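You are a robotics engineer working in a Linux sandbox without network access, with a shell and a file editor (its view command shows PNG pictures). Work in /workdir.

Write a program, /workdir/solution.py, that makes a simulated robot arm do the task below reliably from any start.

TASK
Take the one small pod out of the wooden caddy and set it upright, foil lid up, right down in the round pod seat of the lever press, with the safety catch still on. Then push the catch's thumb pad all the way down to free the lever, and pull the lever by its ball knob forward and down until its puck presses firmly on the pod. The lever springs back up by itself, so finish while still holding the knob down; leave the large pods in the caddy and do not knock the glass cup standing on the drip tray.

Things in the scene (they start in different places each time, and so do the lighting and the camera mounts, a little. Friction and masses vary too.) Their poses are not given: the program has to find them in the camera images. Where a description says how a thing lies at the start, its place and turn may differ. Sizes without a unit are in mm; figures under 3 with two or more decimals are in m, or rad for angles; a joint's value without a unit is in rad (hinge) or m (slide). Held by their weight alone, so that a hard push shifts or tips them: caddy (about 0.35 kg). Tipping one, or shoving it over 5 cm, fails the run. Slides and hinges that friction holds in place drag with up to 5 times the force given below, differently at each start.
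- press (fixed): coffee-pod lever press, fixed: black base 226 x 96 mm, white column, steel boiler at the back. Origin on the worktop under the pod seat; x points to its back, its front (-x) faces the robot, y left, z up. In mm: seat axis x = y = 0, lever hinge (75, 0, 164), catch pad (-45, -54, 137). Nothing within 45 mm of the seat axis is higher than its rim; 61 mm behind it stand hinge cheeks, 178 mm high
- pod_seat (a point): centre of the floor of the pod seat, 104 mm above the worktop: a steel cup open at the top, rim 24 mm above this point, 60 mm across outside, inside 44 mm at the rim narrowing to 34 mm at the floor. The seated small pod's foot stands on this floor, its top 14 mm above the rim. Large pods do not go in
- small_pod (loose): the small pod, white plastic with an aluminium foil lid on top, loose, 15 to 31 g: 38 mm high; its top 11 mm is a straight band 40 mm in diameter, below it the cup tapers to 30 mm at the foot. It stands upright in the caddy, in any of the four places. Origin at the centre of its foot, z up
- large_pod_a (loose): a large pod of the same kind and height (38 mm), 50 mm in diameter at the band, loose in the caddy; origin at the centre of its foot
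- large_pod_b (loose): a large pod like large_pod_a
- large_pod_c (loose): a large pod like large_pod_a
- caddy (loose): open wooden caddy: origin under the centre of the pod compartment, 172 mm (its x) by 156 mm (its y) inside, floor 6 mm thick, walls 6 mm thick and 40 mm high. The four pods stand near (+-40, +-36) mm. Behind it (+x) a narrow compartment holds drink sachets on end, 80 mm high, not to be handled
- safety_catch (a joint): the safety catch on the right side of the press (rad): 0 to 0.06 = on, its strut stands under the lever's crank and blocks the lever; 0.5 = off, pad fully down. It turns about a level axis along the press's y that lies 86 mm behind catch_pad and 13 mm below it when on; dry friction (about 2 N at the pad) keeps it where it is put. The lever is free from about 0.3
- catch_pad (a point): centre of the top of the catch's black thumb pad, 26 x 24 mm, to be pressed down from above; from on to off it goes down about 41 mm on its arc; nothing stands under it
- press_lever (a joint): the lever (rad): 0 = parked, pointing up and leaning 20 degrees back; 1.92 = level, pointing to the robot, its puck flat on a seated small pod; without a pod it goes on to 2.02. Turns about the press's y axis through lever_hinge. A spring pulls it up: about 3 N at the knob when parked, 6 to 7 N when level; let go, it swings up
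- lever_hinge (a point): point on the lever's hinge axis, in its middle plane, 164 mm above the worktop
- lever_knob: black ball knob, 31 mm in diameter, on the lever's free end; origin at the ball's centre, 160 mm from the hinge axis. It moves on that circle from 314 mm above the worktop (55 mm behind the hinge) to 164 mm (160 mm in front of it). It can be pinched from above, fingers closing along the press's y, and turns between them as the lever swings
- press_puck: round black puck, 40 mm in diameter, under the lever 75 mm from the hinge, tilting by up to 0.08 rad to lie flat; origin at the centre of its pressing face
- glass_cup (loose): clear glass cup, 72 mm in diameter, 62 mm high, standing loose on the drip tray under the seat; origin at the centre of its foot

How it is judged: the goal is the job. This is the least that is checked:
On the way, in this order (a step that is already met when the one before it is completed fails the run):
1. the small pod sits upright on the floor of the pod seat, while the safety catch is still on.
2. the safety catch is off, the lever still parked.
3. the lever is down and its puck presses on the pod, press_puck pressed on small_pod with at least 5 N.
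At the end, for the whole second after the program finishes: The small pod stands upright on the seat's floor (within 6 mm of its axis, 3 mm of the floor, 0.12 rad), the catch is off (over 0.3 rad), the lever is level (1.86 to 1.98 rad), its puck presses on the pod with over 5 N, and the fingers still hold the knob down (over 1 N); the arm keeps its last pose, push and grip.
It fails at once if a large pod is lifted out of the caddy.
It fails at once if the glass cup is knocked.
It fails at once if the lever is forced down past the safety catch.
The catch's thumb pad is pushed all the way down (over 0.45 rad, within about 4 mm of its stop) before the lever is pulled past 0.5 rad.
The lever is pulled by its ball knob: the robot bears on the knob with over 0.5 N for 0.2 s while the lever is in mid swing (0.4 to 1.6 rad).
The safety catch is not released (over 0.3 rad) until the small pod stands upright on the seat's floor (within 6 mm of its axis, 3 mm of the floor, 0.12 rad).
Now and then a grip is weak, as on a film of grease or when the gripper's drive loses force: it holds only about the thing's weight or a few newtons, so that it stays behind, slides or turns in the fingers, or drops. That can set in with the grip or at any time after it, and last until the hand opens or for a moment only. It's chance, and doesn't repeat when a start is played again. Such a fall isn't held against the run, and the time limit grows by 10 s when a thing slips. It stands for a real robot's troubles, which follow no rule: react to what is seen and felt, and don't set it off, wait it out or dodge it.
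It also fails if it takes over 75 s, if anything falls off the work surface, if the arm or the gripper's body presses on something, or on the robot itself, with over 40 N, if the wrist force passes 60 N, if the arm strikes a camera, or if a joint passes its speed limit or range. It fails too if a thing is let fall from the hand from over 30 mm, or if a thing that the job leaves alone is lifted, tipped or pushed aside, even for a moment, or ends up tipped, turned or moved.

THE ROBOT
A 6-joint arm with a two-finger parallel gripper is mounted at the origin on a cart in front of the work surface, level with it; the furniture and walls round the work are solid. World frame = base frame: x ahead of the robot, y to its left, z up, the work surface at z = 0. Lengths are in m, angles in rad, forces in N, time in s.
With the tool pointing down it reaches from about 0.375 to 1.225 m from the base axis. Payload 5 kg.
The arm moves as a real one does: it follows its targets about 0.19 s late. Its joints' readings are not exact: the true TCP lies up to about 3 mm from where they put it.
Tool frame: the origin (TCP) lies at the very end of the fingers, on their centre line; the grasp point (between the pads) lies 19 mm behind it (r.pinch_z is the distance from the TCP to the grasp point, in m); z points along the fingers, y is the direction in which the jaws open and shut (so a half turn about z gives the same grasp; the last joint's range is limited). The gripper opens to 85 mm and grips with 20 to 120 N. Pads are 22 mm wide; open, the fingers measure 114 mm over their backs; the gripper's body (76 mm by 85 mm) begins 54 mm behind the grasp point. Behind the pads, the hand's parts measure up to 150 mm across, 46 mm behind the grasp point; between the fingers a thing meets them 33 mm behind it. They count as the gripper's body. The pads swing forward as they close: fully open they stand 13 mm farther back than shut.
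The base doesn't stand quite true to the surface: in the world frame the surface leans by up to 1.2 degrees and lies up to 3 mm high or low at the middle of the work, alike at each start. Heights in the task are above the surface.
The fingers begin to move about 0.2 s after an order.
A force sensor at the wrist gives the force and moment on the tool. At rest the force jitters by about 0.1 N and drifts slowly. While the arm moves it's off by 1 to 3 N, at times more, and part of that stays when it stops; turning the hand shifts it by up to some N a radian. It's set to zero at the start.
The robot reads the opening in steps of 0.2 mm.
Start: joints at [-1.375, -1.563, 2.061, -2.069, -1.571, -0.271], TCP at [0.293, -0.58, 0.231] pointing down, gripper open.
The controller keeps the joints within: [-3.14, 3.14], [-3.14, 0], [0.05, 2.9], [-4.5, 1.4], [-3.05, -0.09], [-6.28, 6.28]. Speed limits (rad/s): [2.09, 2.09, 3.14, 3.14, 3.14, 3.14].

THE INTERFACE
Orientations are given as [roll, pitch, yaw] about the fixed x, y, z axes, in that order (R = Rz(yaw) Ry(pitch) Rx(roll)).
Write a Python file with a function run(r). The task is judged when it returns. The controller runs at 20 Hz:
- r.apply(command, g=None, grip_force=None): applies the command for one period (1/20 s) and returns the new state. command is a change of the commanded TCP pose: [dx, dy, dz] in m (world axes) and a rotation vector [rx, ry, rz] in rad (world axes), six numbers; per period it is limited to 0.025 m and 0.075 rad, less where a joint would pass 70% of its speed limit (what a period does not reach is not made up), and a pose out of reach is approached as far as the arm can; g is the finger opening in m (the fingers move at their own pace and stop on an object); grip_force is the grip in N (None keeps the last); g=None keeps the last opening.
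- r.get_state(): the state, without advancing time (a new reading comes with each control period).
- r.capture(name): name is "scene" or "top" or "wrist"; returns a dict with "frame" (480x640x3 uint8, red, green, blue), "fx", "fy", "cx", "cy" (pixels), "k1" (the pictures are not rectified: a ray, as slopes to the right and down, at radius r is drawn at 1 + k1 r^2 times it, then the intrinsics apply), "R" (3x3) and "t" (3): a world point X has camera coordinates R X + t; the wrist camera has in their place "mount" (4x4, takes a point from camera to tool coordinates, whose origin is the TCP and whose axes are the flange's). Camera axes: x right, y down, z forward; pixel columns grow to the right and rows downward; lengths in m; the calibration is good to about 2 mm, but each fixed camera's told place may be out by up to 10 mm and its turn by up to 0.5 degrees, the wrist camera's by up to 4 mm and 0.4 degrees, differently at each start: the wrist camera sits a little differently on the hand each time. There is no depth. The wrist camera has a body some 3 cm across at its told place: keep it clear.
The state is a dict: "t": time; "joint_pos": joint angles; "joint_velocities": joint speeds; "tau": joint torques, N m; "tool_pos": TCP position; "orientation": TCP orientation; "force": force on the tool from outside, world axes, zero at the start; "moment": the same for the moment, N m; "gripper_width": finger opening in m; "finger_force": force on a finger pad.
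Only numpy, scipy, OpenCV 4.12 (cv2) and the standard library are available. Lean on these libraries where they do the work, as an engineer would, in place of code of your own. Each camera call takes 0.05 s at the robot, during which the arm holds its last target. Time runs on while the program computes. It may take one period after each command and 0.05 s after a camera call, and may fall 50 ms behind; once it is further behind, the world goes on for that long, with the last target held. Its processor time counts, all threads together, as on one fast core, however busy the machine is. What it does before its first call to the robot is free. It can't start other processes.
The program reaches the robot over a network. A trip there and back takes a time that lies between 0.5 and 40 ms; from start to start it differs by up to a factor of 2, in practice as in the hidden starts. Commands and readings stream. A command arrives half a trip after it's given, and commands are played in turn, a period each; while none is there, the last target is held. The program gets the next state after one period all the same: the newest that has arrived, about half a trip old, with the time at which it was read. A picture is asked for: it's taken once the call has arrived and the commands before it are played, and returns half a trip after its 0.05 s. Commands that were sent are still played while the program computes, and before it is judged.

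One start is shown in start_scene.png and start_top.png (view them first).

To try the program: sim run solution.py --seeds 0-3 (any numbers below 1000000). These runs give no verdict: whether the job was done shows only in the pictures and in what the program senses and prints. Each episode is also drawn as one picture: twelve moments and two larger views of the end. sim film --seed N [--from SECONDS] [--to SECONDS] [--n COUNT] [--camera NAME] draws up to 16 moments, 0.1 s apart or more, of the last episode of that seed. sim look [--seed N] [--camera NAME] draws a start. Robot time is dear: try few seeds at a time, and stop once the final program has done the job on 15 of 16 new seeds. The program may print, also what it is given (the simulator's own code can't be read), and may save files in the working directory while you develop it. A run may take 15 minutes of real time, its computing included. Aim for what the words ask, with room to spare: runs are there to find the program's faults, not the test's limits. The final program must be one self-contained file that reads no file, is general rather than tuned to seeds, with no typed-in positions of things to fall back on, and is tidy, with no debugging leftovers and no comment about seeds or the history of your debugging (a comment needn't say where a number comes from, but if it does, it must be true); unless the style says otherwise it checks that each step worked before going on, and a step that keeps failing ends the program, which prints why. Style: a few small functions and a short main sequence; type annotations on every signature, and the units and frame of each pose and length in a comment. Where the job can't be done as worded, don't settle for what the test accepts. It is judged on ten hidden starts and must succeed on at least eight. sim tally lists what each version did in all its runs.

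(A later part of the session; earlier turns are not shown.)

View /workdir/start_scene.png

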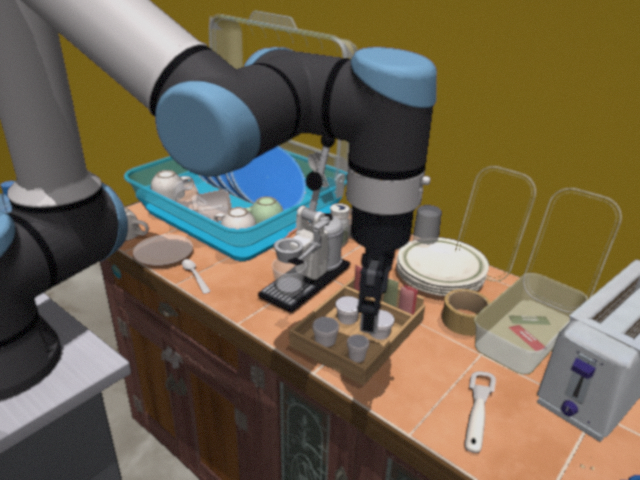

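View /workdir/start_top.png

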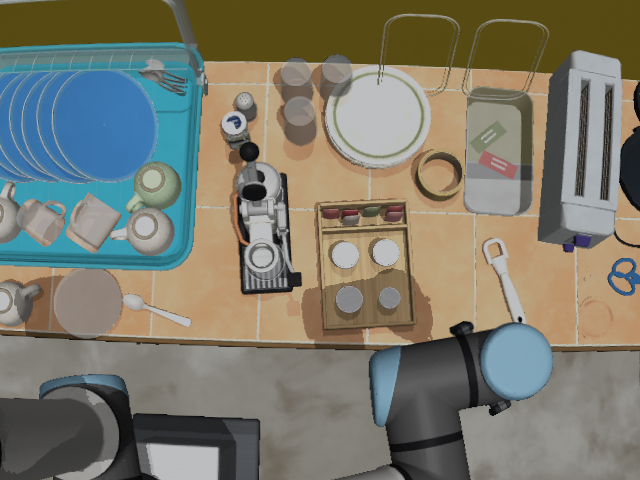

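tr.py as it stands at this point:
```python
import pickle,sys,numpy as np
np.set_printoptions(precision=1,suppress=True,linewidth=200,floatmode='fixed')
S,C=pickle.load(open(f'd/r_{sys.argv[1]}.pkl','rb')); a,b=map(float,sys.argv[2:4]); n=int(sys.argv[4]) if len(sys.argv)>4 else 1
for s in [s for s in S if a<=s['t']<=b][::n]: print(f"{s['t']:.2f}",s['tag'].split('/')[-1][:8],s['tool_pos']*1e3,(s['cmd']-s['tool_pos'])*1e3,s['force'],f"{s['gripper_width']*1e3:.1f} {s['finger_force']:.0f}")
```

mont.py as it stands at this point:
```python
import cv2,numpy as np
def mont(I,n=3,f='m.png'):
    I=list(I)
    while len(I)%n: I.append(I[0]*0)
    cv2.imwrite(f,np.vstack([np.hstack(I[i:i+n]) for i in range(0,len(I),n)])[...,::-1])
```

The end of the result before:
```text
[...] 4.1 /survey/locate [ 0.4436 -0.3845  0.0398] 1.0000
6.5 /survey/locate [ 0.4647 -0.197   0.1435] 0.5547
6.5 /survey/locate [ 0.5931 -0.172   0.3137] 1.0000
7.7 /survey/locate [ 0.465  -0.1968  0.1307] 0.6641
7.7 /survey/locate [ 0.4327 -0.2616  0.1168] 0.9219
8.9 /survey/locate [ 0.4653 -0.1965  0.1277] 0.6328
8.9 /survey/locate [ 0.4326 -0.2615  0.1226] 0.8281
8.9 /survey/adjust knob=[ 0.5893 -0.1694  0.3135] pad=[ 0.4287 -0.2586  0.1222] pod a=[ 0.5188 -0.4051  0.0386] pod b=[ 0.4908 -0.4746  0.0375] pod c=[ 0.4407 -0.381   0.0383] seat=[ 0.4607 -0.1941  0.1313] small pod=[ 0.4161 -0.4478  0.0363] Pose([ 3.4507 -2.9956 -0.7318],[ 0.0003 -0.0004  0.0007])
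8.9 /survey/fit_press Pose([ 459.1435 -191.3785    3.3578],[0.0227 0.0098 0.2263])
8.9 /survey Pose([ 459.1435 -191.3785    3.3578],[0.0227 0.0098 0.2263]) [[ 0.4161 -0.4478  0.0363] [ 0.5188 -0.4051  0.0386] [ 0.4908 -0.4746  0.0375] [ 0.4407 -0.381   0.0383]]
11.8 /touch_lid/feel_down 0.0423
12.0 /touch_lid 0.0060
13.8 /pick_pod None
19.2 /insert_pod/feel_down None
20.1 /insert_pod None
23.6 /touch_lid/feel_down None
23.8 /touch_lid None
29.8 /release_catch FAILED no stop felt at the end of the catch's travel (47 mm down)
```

```bash
cd /workdir; python3 tr.py 0 10.5 12.1; python3 tr.py 0 13 19.4 4;python3 tr.py 0 21.5 24 4; python3 tr.py 0 24.5 29.8 2; python3 -c "
from mont import *
import pickle
mont([c[1]['frame'] for c in pickle.load(open('d/r_0.pkl','rb'))[1][1:]])"
```

View /workdir/pics/film_8_1.png

View /workdir/m.png

```text
10.52 touch_li [ 416.6 -448.4  148.6] [ -0.5   0.6 -55.1] [-0.6 -2.0 -0.3] 0.0 0
10.57 touch_li [ 416.6 -448.5  135.5] [ -0.5   0.8 -55.1] [-1.3  0.5 -1.2] 0.0 0
10.62 touch_li [ 416.6 -448.6  122.0] [ -0.5   0.8 -53.4] [ 0.1 -0.3 -1.1] 0.0 0
10.67 touch_li [ 416.5 -448.6  108.5] [ -0.5   0.8 -49.8] [-2.4  0.1 -0.0] 0.0 0
10.72 touch_li [ 416.5 -448.6   95.4] [ -0.4   0.8 -44.5] [-2.2 -0.5  0.4] 0.0 0
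10.77 touch_li [ 416.4 -448.5   83.3] [ -0.3   0.7 -37.3] [-2.7  1.4 -1.4] 0.0 0
10.82 touch_li [ 416.3 -448.3   72.5] [ -0.2   0.5 -28.2] [-3.2  1.7 -1.0] 0.0 0
10.87 touch_li [ 416.2 -448.1   63.5] [ -0.1   0.3 -19.2] [-3.2  0.6 -0.8] 0.0 0
10.92 touch_li [ 416.1 -448.0   56.7] [ -0.1   0.2 -12.5] [-0.8  0.8 -0.1] 0.0 0
10.97 touch_li [ 416.0 -447.8   52.1] [ 0.0 -0.0 -7.8] [-1.5  0.6  0.4] 0.0 0
11.02 touch_li [ 416.0 -447.7   49.0] [ 0.1 -0.1 -4.8] [-1.7  0.1 -0.3] 0.0 0
11.07 touch_li [ 416.0 -447.7   47.1] [ 0.1 -0.1 -2.9] [-2.1  0.5  0.2] 0.0 0
11.12 touch_li [ 416.0 -447.7   46.0] [ 0.1 -0.1 -1.7] [-1.2  0.3  0.1] 0.0 0
11.17 touch_li [ 416.0 -447.7   45.3] [ 0.0 -0.1 -1.0] [-1.3  0.2 -0.1] 0.0 0
11.22 touch_li [ 416.0 -447.7   44.9] [ 0.0 -0.0 -0.6] [-1.3  0.6  0.3] 0.0 0
11.27 feel_dow [ 416.0 -447.8   44.6] [ 0.0 -0.0 -0.7] [-1.3  0.3  0.0] 0.0 0
11.32 feel_dow [ 416.1 -447.8   44.5] [ 0.0 -0.0 -0.9] [-1.4  0.6  0.3] 0.0 0
11.37 feel_dow [ 416.1 -447.8   44.3] [ 0.0 -0.0 -1.1] [-1.2  0.4  0.3] 0.0 0
11.42 feel_dow [ 416.1 -447.8   44.1] [-0.0  0.0 -1.2] [-1.2  0.3 -0.0] 0.0 0
11.47 feel_dow [ 416.1 -447.8   43.8] [-0.0  0.0 -1.3] [-1.1  0.2 -0.0] 0.0 0
11.52 feel_dow [ 416.1 -447.8   43.5] [-0.0  0.0 -1.4] [-1.2 -0.0  0.2] 0.0 0
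11.57 feel_dow [ 416.1 -447.8   43.2] [-0.0  0.0 -1.4] [-1.4  0.1 -0.0] 0.0 0
11.62 feel_dow [ 416.1 -447.8   42.9] [-0.0  0.0 -1.4] [-1.7  0.2 -0.0] 0.0 0
11.67 feel_dow [ 416.1 -447.8   42.5] [-0.0  0.0 -1.4] [-1.6 -0.1  0.0] 0.0 0
11.72 feel_dow [ 416.1 -447.9   42.3] [-0.1  0.1 -1.5] [-2.2  2.4 10.4] 0.0 5
11.77 feel_dow [ 416.3 -448.1   42.2] [-0.2  0.3  0.1] [-3.6  5.4 18.6] 0.0 9
11.82 touch_li [ 416.4 -448.3   42.2] [-0.3  0.5  1.0] [-3.4  4.3 17.1] 0.0 9
11.87 touch_li [ 416.4 -448.3   42.3] [-0.3  0.5  3.0] [-2.7  2.4  9.4] 0.0 5
11.92 touch_li [ 416.2 -448.1   42.5] [-0.1  0.3  4.8] [-1.4  0.2  0.2] 0.0 0
11.97 touch_li [ 416.1 -447.8   43.2] [-0.0  0.0  5.1] [-1.0 -0.3 -0.3] 0.0 0
12.02 pick_pod [ 416.0 -447.8   44.3] [ 0.0 -0.0  4.0] [-0.5 -0.1 -0.3] 0.0 0
12.07 pick_pod [ 416.1 -447.8   45.5] [-0.0 -0.0  2.8] [-1.1  0.4 -0.2] 0.0 0
13.02 pick_pod [ 416.1 -447.8   47.0] [-0.0  0.1 -6.1] [-1.6 -0.2  0.5] 54.0 0
13.22 pick_pod [ 416.1 -447.8   40.7] [-0.0  0.1 -7.9] [-0.5 -0.1  1.0] 54.0 0
13.42 pick_pod [ 416.0 -447.7   33.8] [ 0.0 -0.0 -2.5] [-1.6 -0.1 -0.3] 54.0 0
13.62 pick_pod [ 416.0 -447.8   31.6] [ 0.0 -0.0 -0.3] [-1.4  0.3 -0.0] 44.5 0
13.82 pick_pod [ 416.2 -448.1   31.7] [-0.2  0.3 -0.4] [-3.1  3.4 10.9] 37.8 39
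14.02 insert_p [ 416.0 -447.7   33.6] [ 0.1 -0.1 20.7] [-1.3 -0.2 -1.7] 37.8 40
14.22 insert_p [ 416.0 -447.8   57.9] [ 0.0 -0.0 48.3] [-2.0 -0.6 -0.1] 37.8 40
14.42 insert_p [ 416.4 -448.5  106.1] [-0.3  0.7 55.1] [-2.1  0.3 -1.2] 37.8 40
14.62 insert_p [ 416.5 -448.7  157.6] [-0.5  0.9 36.2] [-1.1  1.3  0.7] 37.8 40
14.82 insert_p [ 416.5 -447.8  187.9] [ 1.6 11.8  7.5] [-1.5 -0.5  0.5] 37.8 40
15.02 insert_p [ 419.1 -431.9  194.4] [ 6.9 40.3  1.0] [-2.0 -2.1  0.3] 37.8 40
15.22 insert_p [ 427.0 -389.3  195.4] [10.0 60.1 -0.0] [-3.0 -0.8 -1.8] 37.8 40
15.42 insert_p [ 438.0 -329.5  195.6] [10.3 64.7 -0.2] [-0.3 -0.9  1.9] 38.9 14
15.62 insert_p [ 449.0 -267.6  195.6] [ 8.2 53.1 -0.2] [-2.2  0.6 -0.2] 37.3 40
15.82 insert_p [ 457.0 -219.4  195.4] [ 3.8 25.2 -0.1] [-1.7  1.1 -1.8] 37.3 40
16.02 insert_p [ 460.1 -198.5  195.4] [ 0.6  4.3 -0.0] [-1.4  0.7 -0.1] 37.3 40
16.22 insert_p [ 460.7 -194.8  195.4] [0.1 0.6 0.0] [-1.8  0.2 -0.2] 37.3 40
16.49 insert_p [ 460.7 -194.2  195.3] [ 0.0  0.0 -1.9] [-1.7  0.3  0.0] 37.3 40
16.69 insert_p [ 460.8 -194.2  192.7] [-0.0  0.0 -6.7] [-1.2  0.2  0.4] 37.3 40
16.89 insert_p [ 460.8 -194.2  185.6] [ -0.0   0.0 -10.3] [-0.9  0.5  0.2] 37.3 40
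17.09 insert_p [ 460.8 -194.2  175.2] [ -0.0   0.0 -11.6] [-1.5  0.5 -0.2] 37.3 40
17.29 insert_p [ 460.8 -194.2  164.0] [ -0.0   0.0 -10.5] [-1.1 -0.0 -0.2] 37.3 40
17.49 insert_p [ 460.7 -194.2  154.2] [ 0.0 -0.0 -6.9] [-1.1  0.2 -0.3] 37.3 40
17.69 feel_dow [ 460.7 -194.1  148.1] [ 0.0 -0.0 -2.5] [-1.3  1.0 -0.2] 37.3 40
17.89 feel_dow [ 460.7 -194.2  145.8] [ 0.0 -0.0 -1.6] [-1.2  0.9  0.3] 37.3 40
18.09 feel_dow [ 460.7 -194.2  144.3] [ 0.0 -0.0 -1.4] [-1.2  0.3  0.1] 37.3 40
18.29 feel_dow [ 460.7 -194.2  142.9] [ 0.0 -0.0 -1.4] [-1.4  0.4 -0.1] 37.3 40
18.49 feel_dow [ 460.7 -194.2  141.5] [ 0.0 -0.0 -1.4] [-1.8  0.5  0.3] 37.3 40
18.69 feel_dow [ 460.7 -194.2  140.1] [ 0.0 -0.0 -1.4] [-1.2  0.2  0.1] 37.3 40
18.89 feel_dow [ 460.7 -194.2  138.7] [ 0.0 -0.0 -1.4] [-1.6  0.2  0.3] 37.3 40
19.09 feel_dow [ 460.7 -194.2  137.3] [ 0.0 -0.0 -1.4] [-1.5  0.1 -0.1] 37.3 40
19.29 insert_p [ 461.0 -194.4  136.2] [-0.2  0.2 -1.4] [-3.1  1.9 10.1] 37.3 41
21.54 touch_li [ 460.8 -194.4  158.5] [ 0.1 -0.0 -1.2] [-1.6  0.6 -0.0] 0.0 0
21.74 feel_dow [ 460.9 -194.4  157.5] [ 0.0 -0.0 -0.5] [-1.6  0.4  0.3] 0.0 0
21.94 feel_dow [ 460.9 -194.4  156.9] [-0.0  0.0 -1.3] [-1.4  0.4  0.2] 0.0 0
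22.14 feel_dow [ 460.9 -194.4  155.6] [-0.0  0.0 -1.4] [-1.3  0.7 -0.0] 0.0 0
22.34 feel_dow [ 460.9 -194.4  154.2] [-0.0 -0.0 -1.4] [-1.5  0.4  0.5] 0.0 0
22.54 feel_dow [ 460.9 -194.4  152.8] [-0.0 -0.0 -1.4] [-1.4  0.5  0.3] 0.0 0
22.74 feel_dow [ 460.9 -194.4  151.4] [-0.0 -0.0 -1.4] [-1.5  0.2  0.2] 0.0 0
22.94 feel_dow [ 460.9 -194.4  150.0] [ 0.0 -0.0 -1.4] [-1.3  0.8  0.6] 0.0 0
23.14 feel_dow [ 460.9 -194.4  148.6] [-0.0  0.0 -1.4] [-1.5  0.6  0.1] 0.0 0
23.34 feel_dow [ 460.9 -194.4  147.2] [-0.0 -0.0 -1.4] [-1.9  0.4  0.3] 0.0 0
23.54 feel_dow [ 460.9 -194.4  145.8] [ 0.0 -0.0 -1.4] [-1.5  0.7  0.2] 0.0 0
23.74 touch_li [ 460.9 -194.4  144.5] [ 0.0 -0.0  2.2] [-1.5  0.3  0.0] 0.0 0
23.94 release_ [ 460.9 -194.4  147.2] [-0.8 -1.3  2.9] [-1.0  0.6  0.2] 0.0 0
24.54 release_ [ 429.4 -246.3  162.4] [ -8.1 -12.5   1.5] [-1.1 -0.8 -0.9] 0.0 0
24.64 release_ [ 424.8 -253.7  163.7] [-3.5 -5.1 -8.0] [-1.8  0.0  0.1] 0.0 0
24.74 release_ [ 422.8 -257.0  160.9] [ -1.5  -1.8 -10.5] [-0.9  0.9 -0.2] 0.0 0
24.84 release_ [ 421.8 -258.1  155.8] [-0.5 -0.7 -5.4] [-1.8  0.6 -0.4] 0.0 0
24.94 release_ [ 421.4 -258.5  152.6] [-0.1 -0.3 -2.1] [-1.2  0.5 -0.5] 0.0 0
25.04 release_ [ 421.3 -258.7  151.3] [-0.0 -0.1 -0.8] [-1.3  0.4  0.2] 0.0 0
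25.14 release_ [ 421.3 -258.8  150.8] [-0.0 -0.1 -0.3] [-1.1  0.5  0.3] 0.0 0
25.24 release_ [ 421.3 -258.8  150.5] [ 0.2 -0.0 -3.3] [-1.4  0.3  0.6] 0.0 0
25.34 release_ [ 421.5 -258.8  149.2] [-0.4 -0.0 -4.6] [-1.4  0.5  0.3] 0.0 0
25.44 release_ [ 421.4 -258.9  147.0] [-0.6  0.0 -5.0] [-1.6  0.1  0.4] 0.0 0
25.54 release_ [ 421.1 -258.8  144.6] [-0.6 -0.0 -5.2] [-1.4  0.1 -0.5] 0.0 0
25.64 release_ [ 420.8 -258.8  142.1] [-0.5  0.0 -5.3] [-1.3  0.1  0.3] 0.0 0
25.74 release_ [ 420.6 -258.8  139.5] [-0.4  0.0 -5.3] [-1.3 -0.0 -0.3] 0.0 0
25.84 release_ [ 420.4 -258.8  136.9] [-0.2  0.1 -5.3] [-1.3  0.7  3.4] 0.0 1
25.94 release_ [ 420.3 -258.9  134.4] [-0.1  0.2 -5.4] [-3.6  0.3  3.4] 0.0 1
26.04 release_ [ 420.2 -258.9  131.8] [ 0.1  0.3 -5.4] [-4.1 -0.2  3.4] -0.0 1
26.14 release_ [ 420.2 -258.8  129.2] [ 0.3  0.3 -5.4] [-4.4 -0.9  2.8] -0.0 1
26.24 release_ [ 420.3 -258.7  126.6] [ 0.4  0.4 -5.4] [-3.8 -0.4  2.6] -0.0 1
26.34 release_ [ 420.5 -258.6  124.0] [ 0.6  0.4 -5.4] [-3.9 -0.1  2.8] -0.0 1
26.44 release_ [ 420.8 -258.5  121.4] [ 0.7  0.5 -5.4] [-4.2 -0.5  2.6] -0.0 1
26.54 release_ [ 421.1 -258.4  118.9] [ 0.9  0.5 -5.4] [-4.6 -0.7  2.5] 0.0 1
26.64 release_ [ 421.5 -258.2  116.3] [ 1.0  0.6 -5.3] [-4.0 -0.5  3.3] 0.0 1
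26.74 release_ [ 422.0 -258.1  113.7] [ 0.9  0.5 -4.3] [-4.7 -0.9  3.4] 0.0 1
26.84 release_ [ 422.4 -257.9  111.5] [ 0.6  0.4 -2.6] [-4.7 -1.1  2.9] 0.0 1
26.94 release_ [ 422.7 -257.8  110.1] [ 0.4  0.3 -1.7] [-4.7 -0.8  3.0] 0.0 1
27.04 release_ [ 423.0 -257.7  109.3] [ 0.4  0.3 -1.3] [-4.6 -0.8  3.0] 0.0 1
27.14 release_ [ 423.1 -257.7  108.6] [ 0.3  0.3 -1.2] [-4.4 -1.1  2.7] 0.0 1
27.24 release_ [ 423.3 -257.6  108.1] [ 0.3  0.3 -1.2] [-4.4 -0.8  2.9] 0.0 1
27.34 release_ [ 423.4 -257.6  107.6] [ 0.3  0.3 -1.1] [-4.5 -1.1  2.6] 0.0 1
27.44 release_ [ 423.6 -257.6  107.1] [ 0.3  0.3 -1.1] [-4.7 -0.9  2.6] 0.0 1
27.54 release_ [ 423.7 -257.5  106.6] [ 0.4  0.3 -1.1] [-4.1 -1.1  2.7] 0.0 1
27.64 release_ [ 423.8 -257.5  106.1] [ 0.4  0.3 -1.1] [-4.5 -1.2  2.3] 0.0 1
27.74 release_ [ 424.0 -257.4  105.6] [ 0.4  0.3 -1.1] [-4.7 -1.2  2.8] 0.0 1
27.84 release_ [ 424.1 -257.4  105.1] [ 0.4  0.3 -1.1] [-4.7 -1.1  2.8] 0.0 1
27.94 release_ [ 424.3 -257.3  104.6] [ 0.4  0.3 -1.1] [-4.5 -1.1  2.8] 0.0 1
28.04 release_ [ 424.5 -257.3  104.1] [ 0.4  0.3 -1.1] [-4.5 -1.1  2.6] 0.0 1
28.14 release_ [ 424.6 -257.2  103.6] [ 0.4  0.3 -1.1] [-4.3 -1.0  2.8] 0.0 1
28.24 release_ [ 424.8 -257.2  103.1] [ 0.4  0.3 -1.1] [-4.5 -1.3  2.6] 0.0 1
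28.34 release_ [ 424.9 -257.1  102.6] [ 0.4  0.3 -1.1] [-4.1 -1.2  2.5] 0.0 1
28.44 release_ [ 425.1 -257.1  102.1] [ 0.4  0.3 -1.1] [-4.5 -1.5  2.3] 0.0 1
28.54 release_ [ 425.3 -257.0  101.6] [ 0.4  0.3 -1.1] [-4.4 -1.8  2.7] 0.0 1
28.64 release_ [ 425.5 -257.0  101.1] [ 0.4  0.3 -1.1] [-4.5 -1.8  2.5] 0.0 1
28.74 release_ [ 425.6 -256.9  100.6] [ 0.4  0.3 -1.1] [-4.7 -1.2  2.6] 0.0 1
28.84 release_ [ 425.8 -256.9  100.1] [ 0.4  0.3 -1.1] [-4.6 -1.4  2.6] 0.0 1
28.94 release_ [ 426.0 -256.8   99.7] [ 0.5  0.3 -1.1] [-4.6 -1.3  2.7] 0.0 1
29.04 release_ [ 426.2 -256.7   99.2] [ 0.5  0.3 -1.1] [-4.4 -1.3  2.3] 0.0 1
29.14 release_ [ 426.4 -256.7   98.7] [ 0.5  0.3 -1.1] [-4.4 -1.2  2.3] 0.0 1
29.24 release_ [ 426.5 -256.6   98.3] [-0.2 -0.1  2.1] [-4.5 -1.0  2.0] 0.0 1
29.34 release_ [ 426.4 -256.6   99.0] [-0.8 -0.4 13.2] [-1.5  0.3 -0.6] 0.0 0
29.44 release_ [ 425.9 -256.6  104.1] [-1.5 -0.9 27.3] [-1.6  1.0 -1.1] 0.0 0
29.54 release_ [ 425.3 -257.1  115.8] [-2.1 -1.0 37.1] [-1.5  0.6 -2.1] 0.0 0
29.64 release_ [ 424.5 -257.7  132.8] [-2.4 -0.7 39.1] [-0.2  0.5 -1.2] 0.0 0
29.74 release_ [ 423.6 -258.4  151.8] [-2.2 -0.3 32.0] [-1.6  1.0  1.0] 0.0 0
```

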